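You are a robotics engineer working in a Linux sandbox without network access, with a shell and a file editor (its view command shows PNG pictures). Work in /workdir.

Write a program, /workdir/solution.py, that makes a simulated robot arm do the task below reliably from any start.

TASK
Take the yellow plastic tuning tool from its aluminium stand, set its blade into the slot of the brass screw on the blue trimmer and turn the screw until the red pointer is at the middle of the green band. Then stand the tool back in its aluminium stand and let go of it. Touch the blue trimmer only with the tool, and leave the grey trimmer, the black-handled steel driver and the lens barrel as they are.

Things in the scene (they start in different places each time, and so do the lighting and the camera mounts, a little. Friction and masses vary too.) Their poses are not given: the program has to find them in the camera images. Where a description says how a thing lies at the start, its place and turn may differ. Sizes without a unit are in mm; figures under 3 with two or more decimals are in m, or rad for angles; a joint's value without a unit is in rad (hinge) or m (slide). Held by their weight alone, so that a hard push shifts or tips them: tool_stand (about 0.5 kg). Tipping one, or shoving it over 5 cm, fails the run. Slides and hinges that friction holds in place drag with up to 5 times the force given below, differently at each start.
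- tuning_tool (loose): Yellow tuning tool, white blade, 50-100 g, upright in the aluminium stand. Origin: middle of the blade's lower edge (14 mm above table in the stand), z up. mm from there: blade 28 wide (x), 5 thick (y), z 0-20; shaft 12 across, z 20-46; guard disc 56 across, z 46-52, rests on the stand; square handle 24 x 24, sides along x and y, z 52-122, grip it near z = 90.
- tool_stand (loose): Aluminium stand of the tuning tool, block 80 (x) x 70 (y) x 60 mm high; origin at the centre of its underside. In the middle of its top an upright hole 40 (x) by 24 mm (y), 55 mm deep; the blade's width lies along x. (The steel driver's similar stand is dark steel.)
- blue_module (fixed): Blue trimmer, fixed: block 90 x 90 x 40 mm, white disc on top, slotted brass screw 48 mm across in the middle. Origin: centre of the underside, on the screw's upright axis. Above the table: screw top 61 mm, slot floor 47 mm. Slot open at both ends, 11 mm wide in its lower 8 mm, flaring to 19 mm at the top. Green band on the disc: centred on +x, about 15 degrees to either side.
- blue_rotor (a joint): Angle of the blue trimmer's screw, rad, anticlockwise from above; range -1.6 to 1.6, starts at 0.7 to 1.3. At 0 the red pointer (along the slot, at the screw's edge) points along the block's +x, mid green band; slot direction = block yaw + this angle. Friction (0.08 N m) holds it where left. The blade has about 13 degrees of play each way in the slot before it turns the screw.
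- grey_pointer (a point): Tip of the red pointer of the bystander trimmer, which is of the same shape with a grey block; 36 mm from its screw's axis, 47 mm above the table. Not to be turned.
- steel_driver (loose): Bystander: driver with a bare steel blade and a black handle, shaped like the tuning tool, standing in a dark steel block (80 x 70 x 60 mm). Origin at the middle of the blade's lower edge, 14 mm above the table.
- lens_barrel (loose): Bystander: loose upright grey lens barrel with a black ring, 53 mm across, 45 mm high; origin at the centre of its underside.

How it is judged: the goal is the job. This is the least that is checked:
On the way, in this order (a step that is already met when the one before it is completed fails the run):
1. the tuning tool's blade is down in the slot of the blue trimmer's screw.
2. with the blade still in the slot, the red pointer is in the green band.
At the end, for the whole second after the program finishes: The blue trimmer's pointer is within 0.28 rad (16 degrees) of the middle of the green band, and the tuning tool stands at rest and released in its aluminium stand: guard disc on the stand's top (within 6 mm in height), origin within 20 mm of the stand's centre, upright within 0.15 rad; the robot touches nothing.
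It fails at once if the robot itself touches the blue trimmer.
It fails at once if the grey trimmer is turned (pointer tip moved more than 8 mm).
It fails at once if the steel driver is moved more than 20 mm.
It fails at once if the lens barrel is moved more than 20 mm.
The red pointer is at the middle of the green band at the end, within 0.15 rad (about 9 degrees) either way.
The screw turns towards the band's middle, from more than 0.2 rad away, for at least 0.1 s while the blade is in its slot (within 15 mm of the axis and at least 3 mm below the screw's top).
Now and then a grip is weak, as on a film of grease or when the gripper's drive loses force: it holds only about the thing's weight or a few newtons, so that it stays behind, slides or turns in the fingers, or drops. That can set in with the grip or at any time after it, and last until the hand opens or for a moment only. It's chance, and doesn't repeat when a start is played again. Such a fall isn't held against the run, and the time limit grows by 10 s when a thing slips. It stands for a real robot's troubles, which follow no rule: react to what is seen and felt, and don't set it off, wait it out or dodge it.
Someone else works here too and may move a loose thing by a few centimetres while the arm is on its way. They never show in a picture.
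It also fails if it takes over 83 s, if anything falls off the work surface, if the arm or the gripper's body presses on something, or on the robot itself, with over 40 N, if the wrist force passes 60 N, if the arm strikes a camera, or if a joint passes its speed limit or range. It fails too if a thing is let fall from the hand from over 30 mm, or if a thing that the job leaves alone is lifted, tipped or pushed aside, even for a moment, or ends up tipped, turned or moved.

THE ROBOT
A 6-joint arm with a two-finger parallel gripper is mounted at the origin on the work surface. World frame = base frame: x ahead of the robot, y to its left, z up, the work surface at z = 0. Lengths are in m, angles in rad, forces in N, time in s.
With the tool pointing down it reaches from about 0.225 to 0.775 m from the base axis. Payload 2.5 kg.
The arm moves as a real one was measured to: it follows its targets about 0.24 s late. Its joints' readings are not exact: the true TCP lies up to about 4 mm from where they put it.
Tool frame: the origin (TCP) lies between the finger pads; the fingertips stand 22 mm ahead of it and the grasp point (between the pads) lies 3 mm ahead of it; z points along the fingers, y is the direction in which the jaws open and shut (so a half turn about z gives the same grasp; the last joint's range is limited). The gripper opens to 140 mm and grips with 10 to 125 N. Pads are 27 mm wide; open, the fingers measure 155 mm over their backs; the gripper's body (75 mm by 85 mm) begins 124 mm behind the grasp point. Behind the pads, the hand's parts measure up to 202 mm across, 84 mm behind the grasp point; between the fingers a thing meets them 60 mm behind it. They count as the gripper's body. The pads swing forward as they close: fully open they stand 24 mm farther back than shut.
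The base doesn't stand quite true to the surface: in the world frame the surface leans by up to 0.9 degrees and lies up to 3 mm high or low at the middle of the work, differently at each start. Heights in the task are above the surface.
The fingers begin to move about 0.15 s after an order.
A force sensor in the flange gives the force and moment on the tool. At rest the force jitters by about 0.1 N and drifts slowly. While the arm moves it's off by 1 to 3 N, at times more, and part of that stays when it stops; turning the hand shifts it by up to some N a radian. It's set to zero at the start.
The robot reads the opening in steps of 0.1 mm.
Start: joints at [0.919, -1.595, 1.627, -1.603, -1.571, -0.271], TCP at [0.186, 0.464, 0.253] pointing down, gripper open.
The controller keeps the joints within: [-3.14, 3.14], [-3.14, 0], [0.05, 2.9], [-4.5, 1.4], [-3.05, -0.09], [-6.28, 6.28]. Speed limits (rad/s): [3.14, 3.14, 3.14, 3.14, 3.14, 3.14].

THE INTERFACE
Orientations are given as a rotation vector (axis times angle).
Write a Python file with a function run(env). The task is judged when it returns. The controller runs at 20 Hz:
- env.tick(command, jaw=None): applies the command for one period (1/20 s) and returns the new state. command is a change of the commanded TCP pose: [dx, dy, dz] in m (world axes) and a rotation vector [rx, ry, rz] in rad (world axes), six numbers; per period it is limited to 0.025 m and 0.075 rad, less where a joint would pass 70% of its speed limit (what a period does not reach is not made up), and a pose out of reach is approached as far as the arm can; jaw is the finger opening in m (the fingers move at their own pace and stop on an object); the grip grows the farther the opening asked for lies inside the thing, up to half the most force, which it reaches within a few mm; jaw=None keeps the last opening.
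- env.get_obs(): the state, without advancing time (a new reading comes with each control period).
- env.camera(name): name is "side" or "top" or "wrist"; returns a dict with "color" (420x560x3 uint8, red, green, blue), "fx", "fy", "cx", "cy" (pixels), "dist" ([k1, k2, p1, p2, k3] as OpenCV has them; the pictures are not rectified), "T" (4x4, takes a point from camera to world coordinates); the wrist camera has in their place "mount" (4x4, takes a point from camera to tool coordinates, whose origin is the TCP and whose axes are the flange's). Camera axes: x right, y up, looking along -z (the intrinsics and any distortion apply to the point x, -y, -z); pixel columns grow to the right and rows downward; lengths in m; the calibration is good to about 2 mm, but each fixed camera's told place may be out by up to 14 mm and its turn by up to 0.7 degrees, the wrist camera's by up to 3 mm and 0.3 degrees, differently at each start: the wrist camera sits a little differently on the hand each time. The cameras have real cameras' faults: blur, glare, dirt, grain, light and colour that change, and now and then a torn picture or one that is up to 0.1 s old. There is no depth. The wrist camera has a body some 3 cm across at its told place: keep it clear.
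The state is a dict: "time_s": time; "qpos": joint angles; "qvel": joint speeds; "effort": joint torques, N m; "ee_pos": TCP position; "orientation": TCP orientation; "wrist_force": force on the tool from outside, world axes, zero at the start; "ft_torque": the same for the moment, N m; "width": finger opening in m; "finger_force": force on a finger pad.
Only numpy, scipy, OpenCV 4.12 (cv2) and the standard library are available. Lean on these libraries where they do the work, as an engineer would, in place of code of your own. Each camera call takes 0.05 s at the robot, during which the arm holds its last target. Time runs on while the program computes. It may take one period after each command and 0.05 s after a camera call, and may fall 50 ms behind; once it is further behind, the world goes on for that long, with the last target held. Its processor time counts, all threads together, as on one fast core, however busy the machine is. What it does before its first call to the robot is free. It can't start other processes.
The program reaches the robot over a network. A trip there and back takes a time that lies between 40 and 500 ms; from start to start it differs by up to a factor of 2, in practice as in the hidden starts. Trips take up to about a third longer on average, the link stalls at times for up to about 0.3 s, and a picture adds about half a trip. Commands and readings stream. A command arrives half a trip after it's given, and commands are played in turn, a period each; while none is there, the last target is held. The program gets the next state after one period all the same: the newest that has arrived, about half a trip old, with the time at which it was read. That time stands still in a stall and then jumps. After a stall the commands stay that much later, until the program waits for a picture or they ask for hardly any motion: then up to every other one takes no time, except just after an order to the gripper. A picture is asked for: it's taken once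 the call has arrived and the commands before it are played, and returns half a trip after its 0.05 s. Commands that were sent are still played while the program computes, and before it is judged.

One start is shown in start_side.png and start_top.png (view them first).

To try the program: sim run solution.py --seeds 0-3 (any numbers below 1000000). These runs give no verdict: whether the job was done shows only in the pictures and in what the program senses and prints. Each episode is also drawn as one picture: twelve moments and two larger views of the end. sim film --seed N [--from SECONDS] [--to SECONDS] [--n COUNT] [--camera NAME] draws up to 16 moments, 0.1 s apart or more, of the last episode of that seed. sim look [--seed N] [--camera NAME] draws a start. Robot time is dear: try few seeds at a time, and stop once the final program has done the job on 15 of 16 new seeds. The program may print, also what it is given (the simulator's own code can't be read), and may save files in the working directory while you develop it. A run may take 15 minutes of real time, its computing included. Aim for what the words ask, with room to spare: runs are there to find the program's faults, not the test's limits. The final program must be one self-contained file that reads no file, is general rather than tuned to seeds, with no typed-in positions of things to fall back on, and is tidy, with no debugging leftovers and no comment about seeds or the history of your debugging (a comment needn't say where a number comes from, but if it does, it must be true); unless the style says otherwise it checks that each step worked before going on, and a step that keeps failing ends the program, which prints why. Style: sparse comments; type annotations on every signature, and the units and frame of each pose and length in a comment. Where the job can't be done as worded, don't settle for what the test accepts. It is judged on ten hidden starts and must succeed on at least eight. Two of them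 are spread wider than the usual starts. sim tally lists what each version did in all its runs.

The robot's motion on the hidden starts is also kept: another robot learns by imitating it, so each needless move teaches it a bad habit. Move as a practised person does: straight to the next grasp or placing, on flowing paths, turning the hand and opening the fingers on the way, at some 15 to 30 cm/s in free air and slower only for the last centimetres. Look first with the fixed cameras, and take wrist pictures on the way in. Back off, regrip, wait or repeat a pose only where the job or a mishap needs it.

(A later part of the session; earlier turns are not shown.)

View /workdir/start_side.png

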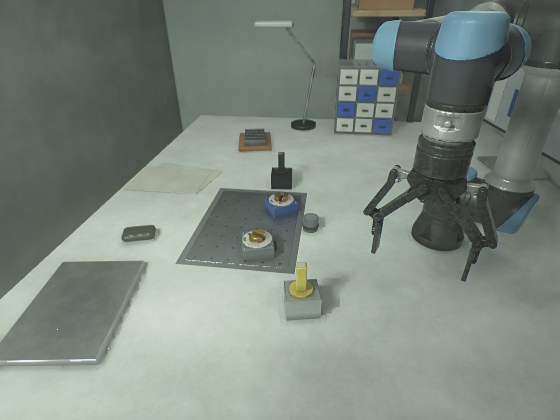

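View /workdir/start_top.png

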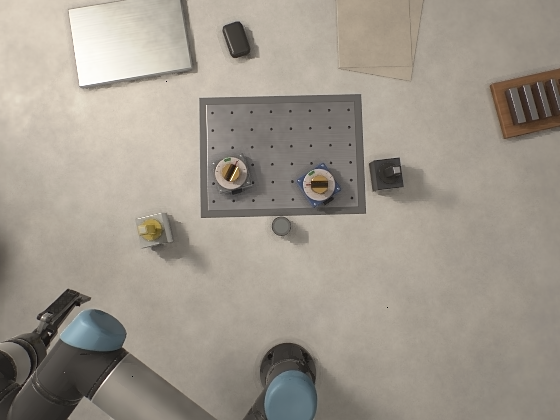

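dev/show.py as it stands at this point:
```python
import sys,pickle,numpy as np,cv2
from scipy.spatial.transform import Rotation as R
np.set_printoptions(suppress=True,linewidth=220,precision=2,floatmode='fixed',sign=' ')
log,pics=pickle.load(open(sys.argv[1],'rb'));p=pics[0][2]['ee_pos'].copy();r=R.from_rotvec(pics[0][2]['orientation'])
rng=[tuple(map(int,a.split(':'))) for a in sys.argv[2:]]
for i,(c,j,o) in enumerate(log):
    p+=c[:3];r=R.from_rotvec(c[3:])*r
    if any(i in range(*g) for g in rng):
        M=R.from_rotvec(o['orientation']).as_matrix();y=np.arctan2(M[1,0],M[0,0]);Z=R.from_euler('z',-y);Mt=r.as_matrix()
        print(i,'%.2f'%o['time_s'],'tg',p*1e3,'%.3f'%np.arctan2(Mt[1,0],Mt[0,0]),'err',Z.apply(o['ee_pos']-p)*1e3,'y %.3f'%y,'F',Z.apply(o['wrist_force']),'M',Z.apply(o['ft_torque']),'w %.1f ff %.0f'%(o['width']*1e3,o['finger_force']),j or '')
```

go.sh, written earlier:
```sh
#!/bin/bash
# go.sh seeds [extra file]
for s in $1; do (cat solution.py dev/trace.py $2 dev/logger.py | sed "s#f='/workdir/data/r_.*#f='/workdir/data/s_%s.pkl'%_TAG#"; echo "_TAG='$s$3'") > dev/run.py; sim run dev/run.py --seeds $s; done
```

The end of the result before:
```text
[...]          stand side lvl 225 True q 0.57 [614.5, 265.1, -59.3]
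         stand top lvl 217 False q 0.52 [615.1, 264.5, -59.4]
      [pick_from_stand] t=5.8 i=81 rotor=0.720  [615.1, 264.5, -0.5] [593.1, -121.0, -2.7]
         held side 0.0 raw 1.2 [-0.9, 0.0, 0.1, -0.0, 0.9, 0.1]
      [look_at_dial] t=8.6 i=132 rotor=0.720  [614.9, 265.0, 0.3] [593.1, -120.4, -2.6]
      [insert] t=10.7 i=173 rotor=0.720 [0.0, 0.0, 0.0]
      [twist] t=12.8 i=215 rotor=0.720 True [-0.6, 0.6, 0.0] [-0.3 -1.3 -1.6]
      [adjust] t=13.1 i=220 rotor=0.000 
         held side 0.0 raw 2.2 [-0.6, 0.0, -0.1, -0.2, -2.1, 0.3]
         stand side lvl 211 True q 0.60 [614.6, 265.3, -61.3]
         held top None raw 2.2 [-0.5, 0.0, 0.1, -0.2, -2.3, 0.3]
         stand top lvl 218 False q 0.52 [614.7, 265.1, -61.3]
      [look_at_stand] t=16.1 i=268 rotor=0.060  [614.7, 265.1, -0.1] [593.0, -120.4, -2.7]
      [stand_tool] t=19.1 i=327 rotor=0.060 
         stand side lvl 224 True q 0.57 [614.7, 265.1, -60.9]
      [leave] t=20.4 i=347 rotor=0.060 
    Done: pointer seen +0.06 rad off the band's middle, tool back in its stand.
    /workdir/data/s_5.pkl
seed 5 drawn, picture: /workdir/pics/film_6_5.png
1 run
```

View /workdir/pics/film_6_5.png

```bash
cd /workdir; python3 dev/show.py data/s_5.pkl 165:225:2 300:330:2| cut -c1-200; dev/go.sh "3 7 12 18 19 71"
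```

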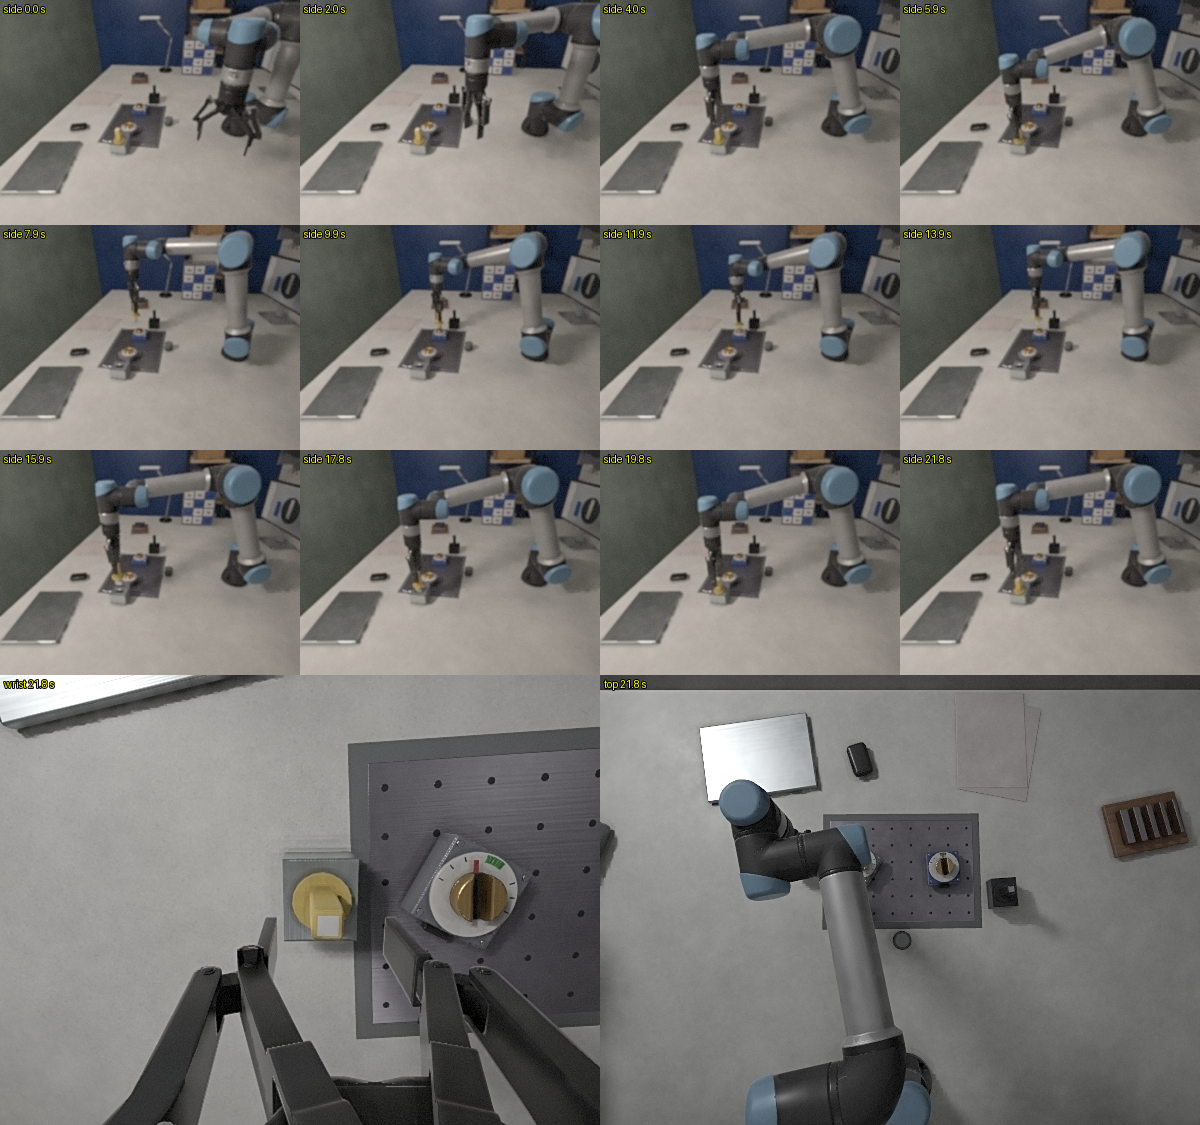

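```text
165 10.37 tg [ 592.85 -120.61  141.17] 0.776 err [ 0.01  0.05  3.26] y 0.776 F [ 0.80 -1.26 -0.32] M [-0.05 -0.05 -0.00] w 22.9 ff 61 
167 10.46 tg [ 592.85 -120.61  140.29] 0.776 err [-0.00  0.02  3.34] y 0.776 F [ 0.84 -0.58 -0.19] M [-0.02 -0.05 -0.01] w 22.9 ff 61 
169 10.57 tg [ 592.85 -120.61  139.64] 0.776 err [-0.02  0.03  3.00] y 0.776 F [ 0.92 -0.62 -0.00] M [-0.03 -0.06 -0.01] w 22.9 ff 61 
171 10.67 tg [ 592.85 -120.61  139.40] 0.776 err [-0.06  0.03  2.34] y 0.776 F [ 0.85 -0.77 -0.36] M [-0.04 -0.06 -0.01] w 22.9 ff 61 
173 10.76 tg [ 592.84 -120.61  139.40] 0.775 err [-0.02  0.02  1.57] y 0.776 F [ 0.83 -1.16  0.35] M [-0.03 -0.04  0.01] w 22.9 ff 61 
175 10.87 tg [ 592.85 -120.62  139.40] 0.765 err [-0.00  0.03  0.83] y 0.776 F [ 0.66 -0.80  0.25] M [-0.02 -0.03  0.01] w 22.9 ff 61 
177 10.95 tg [ 592.86 -120.64  139.40] 0.731 err [-0.03  0.06  0.43] y 0.775 F [ 0.75 -0.95  0.37] M [-0.03 -0.03  0.01] w 22.9 ff 61 
179 11.06 tg [ 592.89 -120.68  139.40] 0.673 err [ 0.02  0.07  0.18] y 0.774 F [ 0.63 -1.22  0.32] M [-0.03 -0.03 -0.00] w 22.9 ff 61 
181 11.17 tg [ 592.93 -120.73  139.40] 0.606 err [-0.01  0.14 -0.00] y 0.765 F [ 0.94 -0.82 -0.12] M [-0.04 -0.04 -0.01] w 22.9 ff 61 
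183 11.27 tg [ 592.96 -120.78  139.40] 0.538 err [-0.03  0.19 -0.04] y 0.740 F [ 0.81 -0.73 -0.14] M [-0.03 -0.02  0.02] w 22.9 ff 61 
185 11.36 tg [ 592.99 -120.84  139.40] 0.470 err [-0.03  0.19 -0.01] y 0.702 F [ 1.32 -0.79 -0.63] M [ 0.04 -0.09 -0.01] w 22.9 ff 61 
187 11.46 tg [ 593.00 -120.87  139.40] 0.402 err [ 0.02  0.41 -0.11] y 0.649 F [ 0.42  0.98  0.54] M [ 0.72 -0.02  0.03] w 22.9 ff 61 
189 11.57 tg [ 592.97 -120.86  139.40] 0.335 err [ 0.01  0.60 -0.22] y 0.583 F [ 1.05  2.79  0.38] M [ 1.52  0.05  0.03] w 22.9 ff 61 
191 11.66 tg [ 592.90 -120.80  139.40] 0.267 err [ 0.04  0.71 -0.29] y 0.524 F [ 0.35  3.93  1.49] M [ 1.96  0.19  0.19] w 22.9 ff 61 
193 11.76 tg [ 592.81 -120.73  139.40] 0.199 err [ 0.04  0.57 -0.32] y 0.460 F [-0.64  3.37  0.01] M [ 1.71  0.30  0.35] w 22.9 ff 61 
195 11.87 tg [ 592.73 -120.67  139.40] 0.131 err [ 0.07  0.41 -0.26] y 0.389 F [ 0.18  1.96  0.45] M [ 1.41  0.32  0.34] w 22.9 ff 61 
197 11.96 tg [ 592.67 -120.63  139.40] 0.063 err [ 0.07  0.34 -0.34] y 0.328 F [ 0.74  2.19 -0.02] M [ 1.20  0.26  0.31] w 22.9 ff 61 
199 12.06 tg [ 592.62 -120.60  139.40] -0.005 err [ 0.06  0.26 -0.31] y 0.260 F [ 1.37  1.28 -1.02] M [ 0.83  0.20  0.30] w 22.9 ff 61 
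201 12.15 tg [ 592.58 -120.60  139.39] -0.072 err [ 0.05  0.18 -0.27] y 0.198 F [ 0.99  0.33 -0.51] M [ 0.55  0.20  0.33] w 22.9 ff 61 
203 12.27 tg [ 592.55 -120.62  139.39] -0.129 err [-0.01  0.14 -0.30] y 0.119 F [ 1.74 -0.09 -1.06] M [ 0.24  0.13  0.31] w 22.9 ff 61 
205 12.36 tg [ 592.53 -120.63  139.39] -0.163 err [-0.04  0.15 -0.27] y 0.057 F [ 1.72 -0.34 -1.92] M [ 0.03  0.07  0.28] w 22.9 ff 61 
207 12.46 tg [ 592.51 -120.65  139.39] -0.174 err [-0.09  0.07 -0.28] y -0.010 F [ 2.29 -1.16 -2.30] M [-0.22 -0.02  0.27] w 22.9 ff 61 
209 12.57 tg [ 592.51 -120.67  139.39] -0.174 err [-0.09 -0.01 -0.26] y -0.075 F [ 1.98 -1.81 -2.17] M [-0.38 -0.01  0.28] w 22.9 ff 61 
211 12.66 tg [ 592.50 -120.71  139.39] -0.174 err [-0.14 -0.00 -0.29] y -0.116 F [ 2.57 -2.16 -2.09] M [-0.48 -0.06  0.25] w 22.9 ff 61 
213 12.76 tg [ 592.50 -120.75  139.39] -0.174 err [-0.13 -0.02 -0.25] y -0.145 F [ 2.32 -1.60 -2.16] M [-0.52 -0.03  0.26] w 22.9 ff 61 
215 12.86 tg [ 592.49 -120.76  139.39] -0.165 err [-0.16 -0.02 -0.27] y -0.161 F [ 2.26 -1.84 -2.17] M [-0.51 -0.08  0.25] w 22.9 ff 61 
217 12.96 tg [ 592.50 -120.71  139.39] -0.098 err [-0.16 -0.13 -0.24] y -0.168 F [ 2.82 -1.92 -2.26] M [-0.48 -0.10  0.25] w 22.9 ff 61 
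219 13.07 tg [ 592.50 -120.67  139.39] -0.059 err [-0.14 -0.19 -0.27] y -0.171 F [ 2.57 -1.64 -2.12] M [-0.45 -0.09  0.25] w 22.9 ff 61 
221 13.17 tg [ 592.50 -120.67  140.40] -0.059 err [-0.14 -0.17 -1.23] y -0.160 F [ 2.37 -1.31 -2.20] M [-0.33 -0.12  0.10] w 22.9 ff 61 
223 13.27 tg [ 592.50 -120.67  146.19] -0.059 err [-0.06 -0.10 -6.94] y -0.127 F [ 2.26 -1.04 -1.23] M [-0.12 -0.12 -0.04] w 22.9 ff 61 
300 17.77 tg [ 614.61  264.36  120.66] -0.061 err [  0.07   0.03  23.78] y -0.061 F [ 2.51 -0.69 -0.71] M [-0.06 -0.13 -0.07] w 22.9 ff 61 
302 17.87 tg [ 614.61  264.36  113.91] -0.061 err [  0.06   0.00  26.21] y -0.061 F [ 2.50 -1.26 -0.78] M [-0.06 -0.15 -0.07] w 22.9 ff 61 
304 17.97 tg [ 614.61  264.36  109.76] -0.061 err [ 0.08 -0.01 24.35] y -0.061 F [ 2.39 -0.64 -0.68] M [-0.05 -0.16 -0.08] w 22.9 ff 61 
306 18.07 tg [ 614.61  264.36  108.23] -0.061 err [  0.08   0.01  18.61] y -0.061 F [ 2.74 -1.45 -0.46] M [-0.09 -0.14 -0.03] w 22.9 ff 61 
308 18.18 tg [ 614.61  264.36  107.34] -0.061 err [  0.00   0.02  12.82] y -0.061 F [ 1.87 -0.48  0.29] M [-0.02 -0.10 -0.04] w 22.9 ff 61 
310 18.28 tg [ 614.61  264.36  106.47] -0.061 err [-0.01 -0.04  8.02] y -0.061 F [ 2.07 -0.61 -0.49] M [-0.03 -0.12 -0.06] w 22.9 ff 61 
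312 18.38 tg [ 614.61  264.36  105.82] -0.061 err [-0.03 -0.01  5.55] y -0.061 F [ 2.24 -0.23 -0.45] M [-0.02 -0.12 -0.07] w 22.9 ff 61 
314 18.48 tg [ 614.61  264.36  105.58] -0.061 err [-0.05  0.00  3.45] y -0.061 F [ 2.96 -1.23 -0.27] M [-0.05 -0.14 -0.06] w 22.9 ff 61 
316 18.57 tg [ 614.61  264.36  105.56] -0.061 err [-0.03 -0.02  2.13] y -0.061 F [ 2.58 -0.67  0.20] M [-0.02 -0.14 -0.07] w 22.9 ff 61 
318 18.68 tg [ 614.61  264.36  105.56] -0.061 err [-0.05 -0.05  1.03] y -0.061 F [ 1.92 -0.92 -0.11] M [-0.03 -0.11 -0.05] w 22.9 ff 61 
320 18.77 tg [ 614.61  264.36  105.56] -0.061 err [-0.06  0.00  0.49] y -0.061 F [ 2.47 -0.96  0.23] M [-0.03 -0.12 -0.07] w 22.9 ff 61 0.07
322 18.87 tg [ 614.61  264.36  105.56] -0.061 err [ 0.02 -0.02  0.35] y -0.061 F [ 2.16 -1.36  2.58] M [-0.12  0.07 -0.05] w 22.9 ff 62 0.07
324 18.97 tg [ 614.61  264.36  105.56] -0.061 err [ 0.14 -0.01  0.37] y -0.061 F [ 1.82 -1.17  3.46] M [-0.10  0.15 -0.05] w 22.9 ff 62 0.07
326 19.08 tg [ 614.61  264.36  105.56] -0.061 err [ 0.03 -0.01  0.09] y -0.061 F [ 2.24 -1.23  0.53] M [-0.06 -0.13 -0.04] w 45.2 ff 0 0.07
328 19.18 tg [ 614.61  264.35  106.57] -0.061 err [ 0.02 -0.02 -1.03] y -0.061 F [ 2.08 -0.71  0.80] M [-0.04 -0.12 -0.05] w 68.8 ff 0 
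seed 3: ran (21.68 s, 0.49 s of it while the program computed)
  peaks (forces smoothed over 0.04 s; joint_speed as a share of its limit): {'wrist_N': 7.88, 'joint_speed': 0.45}
  printed:
      [survey] t=0.5 i=0 rotor=1.140  [499.3, 240.2, -2.3] [598.7, -172.7, -0.5]
         stand wrist lvl 77 True q 0.56 [498.9, 240.3, -56.4]
      [pick_from_stand] t=4.8 i=75 rotor=1.140  [498.9, 240.3, -2.7] [599.1, -172.8, -1.8]
         held wrist 0.0 raw 2.4 [0.4, 0.0, 1.2, -0.1, -13.3, -1.4]
      [look_at_dial] t=7.7 i=128 rotor=1.141  [498.9, 240.6, -2.7] [599.1, -172.6, -1.9]
      [insert] t=9.9 i=169 rotor=1.141 [0.0, 0.0, 0.0]
      [twist] t=12.6 i=223 rotor=1.141 True [-0.2, 0.2, 0.0] [ 0.5  0.  -0.6]
      [adjust] t=13.1 i=228 rotor=0.014 
         held wrist 0.0 raw 1.3 [0.2, 0.2, 1.0, -0.6, -14.3, -1.8]
         stand wrist lvl 82 True q 0.48 [498.9, 240.8, -57.1]
      [look_at_stand] t=15.9 i=278 rotor=0.014  [498.9, 240.8, -2.6] [599.2, -172.2, -1.7]
      [stand_tool] t=19.0 i=337 rotor=0.014 
         stand wrist lvl 77 True q 0.55 [498.9, 240.6, -56.9]
      [leave] t=20.3 i=357 rotor=0.014 
    Done: pointer seen +0.01 rad off the band's middle, tool back in its stand.
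    /workdir/data/s_3.pkl
seed 3 drawn, picture: /workdir/pics/film_7_3.png
1 run
seed 7: ran (20.7 s, 0.42 s of it while the program computed)
  peaks (forces smoothed over 0.04 s; joint_speed as a share of its limit): {'wrist_N': 7.42, 'joint_speed': 0.52}
  printed:
      [survey] t=0.5 i=0 rotor=1.040  [466.8, 163.5, 0.6] [481.6, -138.8, -1.2]
         stand wrist lvl 91 True q 0.73 [465.8, 163.9, -193.4]
      [pick_from_stand] t=4.9 i=77 rotor=1.040  [465.8, 163.9, -0.2] [481.2, -138.0, -1.7]
         held wrist 0.0 raw 1.3 [0.0, 0.0, 0.9, -0.1, -9.9, -0.1]
      [look_at_dial] t=7.4 i=121 rotor=1.021  [465.8, 163.9, -0.1] [481.1, -138.1, -1.6]
      [insert] t=9.5 i=162 rotor=1.021 [0.0, 0.0, 0.0]
      [twist] t=11.9 i=212 rotor=1.021 True [-0.2, 0.1, 0.0] [ 0.  -0.6 -1.2]
      [adjust] t=12.6 i=217 rotor=0.039 
         held wrist 0.0 raw 1.1 [-0.0, 0.0, 0.7, -0.1, -13.1, -1.4]
         stand wrist lvl 97 True q 0.68 [465.2, 164.3, -193.7]
      [look_at_stand] t=14.9 i=258 rotor=0.039  [465.2, 164.3, -0.1] [480.9, -138.1, -1.7]
      [stand_tool] t=18.0 i=317 rotor=0.039 
         stand wrist lvl 92 True q 0.65 [465.1, 164.0, -192.7]
      [leave] t=19.3 i=337 rotor=0.039 
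    Done: pointer seen +0.04 rad off the band's middle, tool back in its stand.
    /workdir/data/s_7.pkl
seed 7 drawn, picture: /workdir/pics/film_8_7.png
1 run
seed 12: ran (49.05 s, 1.19 s of it while the program computed)
  peaks (forces smoothed over 0.04 s; joint_speed as a share of its limit): {'wrist_N': 46.17, 'joint_speed': 0.44}
  printed:
      [survey] t=0.5 i=0 rotor=0.820  [593.0, 142.4, -0.2] [480.8, -91.9, 0.7]
         stand side lvl 122 True q 0.40 [592.7, 142.3, -324.1]
         stand top lvl 193 False q 0.18 [592.5, 143.8, -322.6]
      [pick_from_stand] t=6.1 i=86 rotor=0.820  [592.5, 143.8, -0.2] [480.9, -90.7, 0.9]
      [adjust] t=7.4 i=112 rotor=0.820 
         held side 0.0 raw 3.4 [0.6, -0.1, 2.1, 0.2, -1.4, -0.0]
         stand side lvl 125 True q 0.49 [592.4, 143.1, -322.3]
      [look_at_stand] t=9.1 i=139 rotor=0.820  [592.4, 143.1, -1.5] [480.8, -91.5, 0.1]
      [stand_tool] t=12.2 i=199 rotor=0.820 
         stand side lvl 127 True q 0.41 [592.5, 142.8, -323.9]
         stand top lvl 193 False q 0.19 [592.7, 142.3, -324.2]
      [pick_from_stand] t=15.8 i=256 rotor=0.820  [592.7, 142.3, -1.8] [481.0, -92.3, 0.0]
      [adjust] t=16.2 i=265 rotor=0.820 
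         held side 0.0 raw 2.7 [-0.1, 0.1, 0.1, -0.1, -2.5, 0.0]
         stand side lvl 128 True q 0.51 [592.5, 142.7, -323.7]
      [look_at_stand] t=18.0 i=294 rotor=0.820  [592.5, 142.7, -1.6] [480.8, -92.0, 0.3]
      [stand_tool] t=21.1 i=354 rotor=0.820 
         stand side lvl 136 True q 0.43 [592.5, 142.5, -323.8]
         stand top lvl 193 False q 0.19 [592.6, 142.4, -323.8]
      [pick_from_stand] t=24.7 i=412 rotor=0.820  [592.6, 142.4, -1.6] [480.9, -92.3, 0.2]
      [adjust] t=25.1 i=421 rotor=0.820 
         held side 0.0 raw 2.4 [-0.1, 0.1, 0.1, -0.1, -2.3, 0.0]
         stand side lvl 128 True q 0.49 [592.4, 142.6, -323.2]
      [look_at_stand] t=26.9 i=450 rotor=0.820  [592.4, 142.6, -1.5] [480.8, -92.0, 0.5]
      [stand_tool] t=29.9 i=509 rotor=0.820 
         stand side lvl 126 True q 0.43 [592.4, 142.5, -323.0]
         stand top lvl 193 False q 0.17 [592.4, 142.4, -323.0]
      [pick_from_stand] t=33.6 i=567 rotor=0.820  [592.4, 142.4, -1.5] [480.9, -92.2, 0.5]
         held side 0.0 raw 3.5 [-1.1, 0.1, 0.3, -0.1, -1.9, -0.2]
      [look_at_dial] t=36.0 i=608 rotor=0.820  [592.5, 142.9, -1.1] [480.9, -91.9, 0.7]
      [insert] t=38.1 i=649 rotor=0.820 [0.0, 0.0, 0.0]
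      [twist] t=40.4 i=694 rotor=0.820 True [-0.6, 1.8, 0.0] [-0.4 -0.9 -2.7]
      [adjust] t=40.6 i=699 rotor=0.000 
         held side 0.0 raw 1.2 [-0.6, 0.1, 0.1, -0.0, -3.1, -0.1]
         stand side lvl 153 True q 0.53 [592.4, 143.0, -323.3]
         held top None raw 1.2 [-0.6, 0.1, 0.1, -0.0, -3.1, -0.1]
         stand top lvl 193 False q 0.22 [592.4, 143.0, -323.2]
      [look_at_stand] t=43.1 i=736 rotor=0.000  [592.4, 143.0, -1.1] [480.9, -91.8, 0.8]
      [stand_tool] t=46.2 i=796 rotor=0.000 
         stand side lvl 127 True q 0.43 [592.4, 142.9, -323.6]
      [leave] t=47.6 i=816 rotor=0.000 
    Done: pointer turned by feel to the band's middle, tool back in its stand.
    /workdir/data/s_12.pkl
seed 12 drawn, picture: /workdir/pics/film_9_12.png
1 run
seed 18: ran (21.15 s, 0.5 s of it while the program computed)
  peaks (forces smoothed over 0.04 s; joint_speed as a share of its limit): {'wrist_N': 8.12, 'joint_speed': 0.4}
  printed:
      [survey] t=0.5 i=0 rotor=1.060  [561.1, -179.6, -0.1] [539.3, -41.6, 0.1]
         stand wrist lvl 21 True q 0.51 [559.3, -181.3, 323.7]
      [pick_from_stand] t=6.2 i=101 rotor=1.060  [559.3, -181.3, -1.2] [538.5, -42.9, -1.7]
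         held wrist 0.0 raw 1.1 [-0.2, 0.0, 0.3, 0.0, -1.1, -0.6]
      [look_at_dial] t=8.1 i=133 rotor=1.060  [559.1, -180.8, -1.1] [538.1, -41.6, -1.2]
      [insert] t=10.3 i=174 rotor=1.060 [0.0, 0.0, 0.0]
      [twist] t=12.8 i=225 rotor=1.060 True [0.0, -0.8, 0.0] [-0.3 -1.   0.1]
      [adjust] t=13.4 i=230 rotor=0.014 
         held wrist 0.0 raw 0.4 [-0.3, -0.1, -0.0, 0.4, -1.4, -1.3]
         stand wrist lvl 22 True q 0.49 [558.5, -180.6, 325.2]
      [look_at_stand] t=15.4 i=265 rotor=0.014  [558.5, -180.6, -0.7] [537.6, -41.5, -0.7]
      [stand_tool] t=18.4 i=324 rotor=0.014 
         stand wrist lvl 21 True q 0.47 [558.2, -180.5, 324.3]
      [leave] t=19.7 i=344 rotor=0.014 
    Done: pointer seen +0.01 rad off the band's middle, tool back in its stand.
    /workdir/data/s_18.pkl
seed 18 drawn, picture: /workdir/pics/film_10_18.png
1 run
seed 19: ran (22.47 s, 0.59 s of it while the program computed)
  peaks (forces smoothed over 0.04 s; joint_speed as a share of its limit): {'wrist_N': 5.55, 'joint_speed': 0.39}
  printed:
      [survey] t=0.6 i=0 rotor=1.080  [551.4, -291.9, -1.7] [648.4, -105.0, -0.6]
         stand wrist lvl 18 True q 0.52 [551.1, -293.1, -71.5]
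      [pick_from_stand] t=6.5 i=108 rotor=1.080  [551.1, -293.1, -6.0] [648.7, -105.4, -3.7]
         held wrist 0.0 raw 1.2 [-0.5, -0.0, 0.3, 0.1, 3.7, 1.1]
      [look_at_dial] t=8.7 i=146 rotor=1.107  [550.6, -293.7, -6.1] [648.8, -105.3, -3.7]
      [insert] t=10.8 i=187 rotor=1.107 [0.0, 0.0, 0.0]
      [twist] t=13.4 i=240 rotor=1.107 True [0.2, -0.0, 0.0] [ 0.2 -1.3 -0.3]
      [adjust] t=14.0 i=245 rotor=0.000 
         held wrist 0.0 raw 1.8 [-1.1, -0.4, 0.2, 1.4, 1.7, 1.6]
         stand wrist lvl 19 True q 0.48 [549.8, -293.1, -71.7]
         held side None raw 1.8 [-0.5, -0.3, -2.0, 1.3, -1.1, 1.6]
         stand side lvl 193 True q 0.63 [549.8, -293.0, -71.5]
         held top None raw 1.8 [-0.4, -0.3, -1.8, 1.1, -1.0, 1.6]
         stand top lvl 168 True q 0.48 [550.2, -293.8, -71.7]
      [look_at_stand] t=16.7 i=280 rotor=0.040  [550.2, -293.8, -4.0] [648.5, -105.9, -1.9]
      [stand_tool] t=19.7 i=339 rotor=0.040 
         stand wrist lvl 18 True q 0.50 [550.2, -293.9, -72.2]
      [leave] t=21.1 i=359 rotor=0.040 
    Done: pointer seen +0.04 rad off the band's middle, tool back in its stand.
    /workdir/data/s_19.pkl
seed 19 drawn, picture: /workdir/pics/film_11_19.png
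1 run
seed 71: ran (27.54 s, 0.47 s of it while the program computed)
  peaks (forces smoothed over 0.04 s; joint_speed as a share of its limit): {'wrist_N': 6.36, 'joint_speed': 0.23}
  printed:
      [survey] t=0.7 i=0 rotor=1.020  [541.2, -159.4, -1.9] [487.7, 210.0, -3.9]
         stand wrist lvl 198 True q 0.49 [539.2, -159.7, -151.6]
      [pick_from_stand] t=6.3 i=101 rotor=1.020  [539.2, -159.7, -3.2] [486.8, 209.4, -5.6]
      [adjust] t=6.8 i=110 rotor=1.020 
    The tool is out of the fingers.
         stand wrist lvl 198 True q 0.47 [538.9, -159.5, -149.5]
      [pick_from_stand] t=10.8 i=180 rotor=1.020  [538.9, -159.5, -3.3] [486.7, 209.5, -5.9]
         held wrist 0.0 raw 0.7 [-0.0, 0.0, 0.3, -0.0, -5.1, -0.8]
      [look_at_dial] t=13.7 i=230 rotor=1.015  [538.4, -158.8, -3.3] [486.7, 210.8, -5.8]
      [insert] t=15.8 i=271 rotor=1.015 [0.0, 0.0, 0.0]
      [twist] t=18.3 i=321 rotor=1.015 True [0.9, -0.7, 0.0] [ 1.2 -1.  -0.5]
      [adjust] t=18.9 i=326 rotor=0.029 
         held wrist 0.0 raw 1.2 [-1.4, -0.1, 0.2, 0.6, -9.3, -1.2]
         stand wrist lvl 200 True q 0.45 [538.0, -158.6, -148.6]
      [look_at_stand] t=21.6 i=372 rotor=0.029  [538.0, -158.6, -3.0] [486.6, 210.3, -5.5]
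      [stand_tool] t=24.7 i=432 rotor=0.029 
         stand wrist lvl 211 True q 0.49 [537.8, -158.5, -148.7]
      [leave] t=26.1 i=452 rotor=0.029 
    Done: pointer seen +0.03 rad off the band's middle, tool back in its stand.
    /workdir/data/s_71.pkl
seed 71 drawn, picture: /workdir/pics/film_12_71.png
1 run
```

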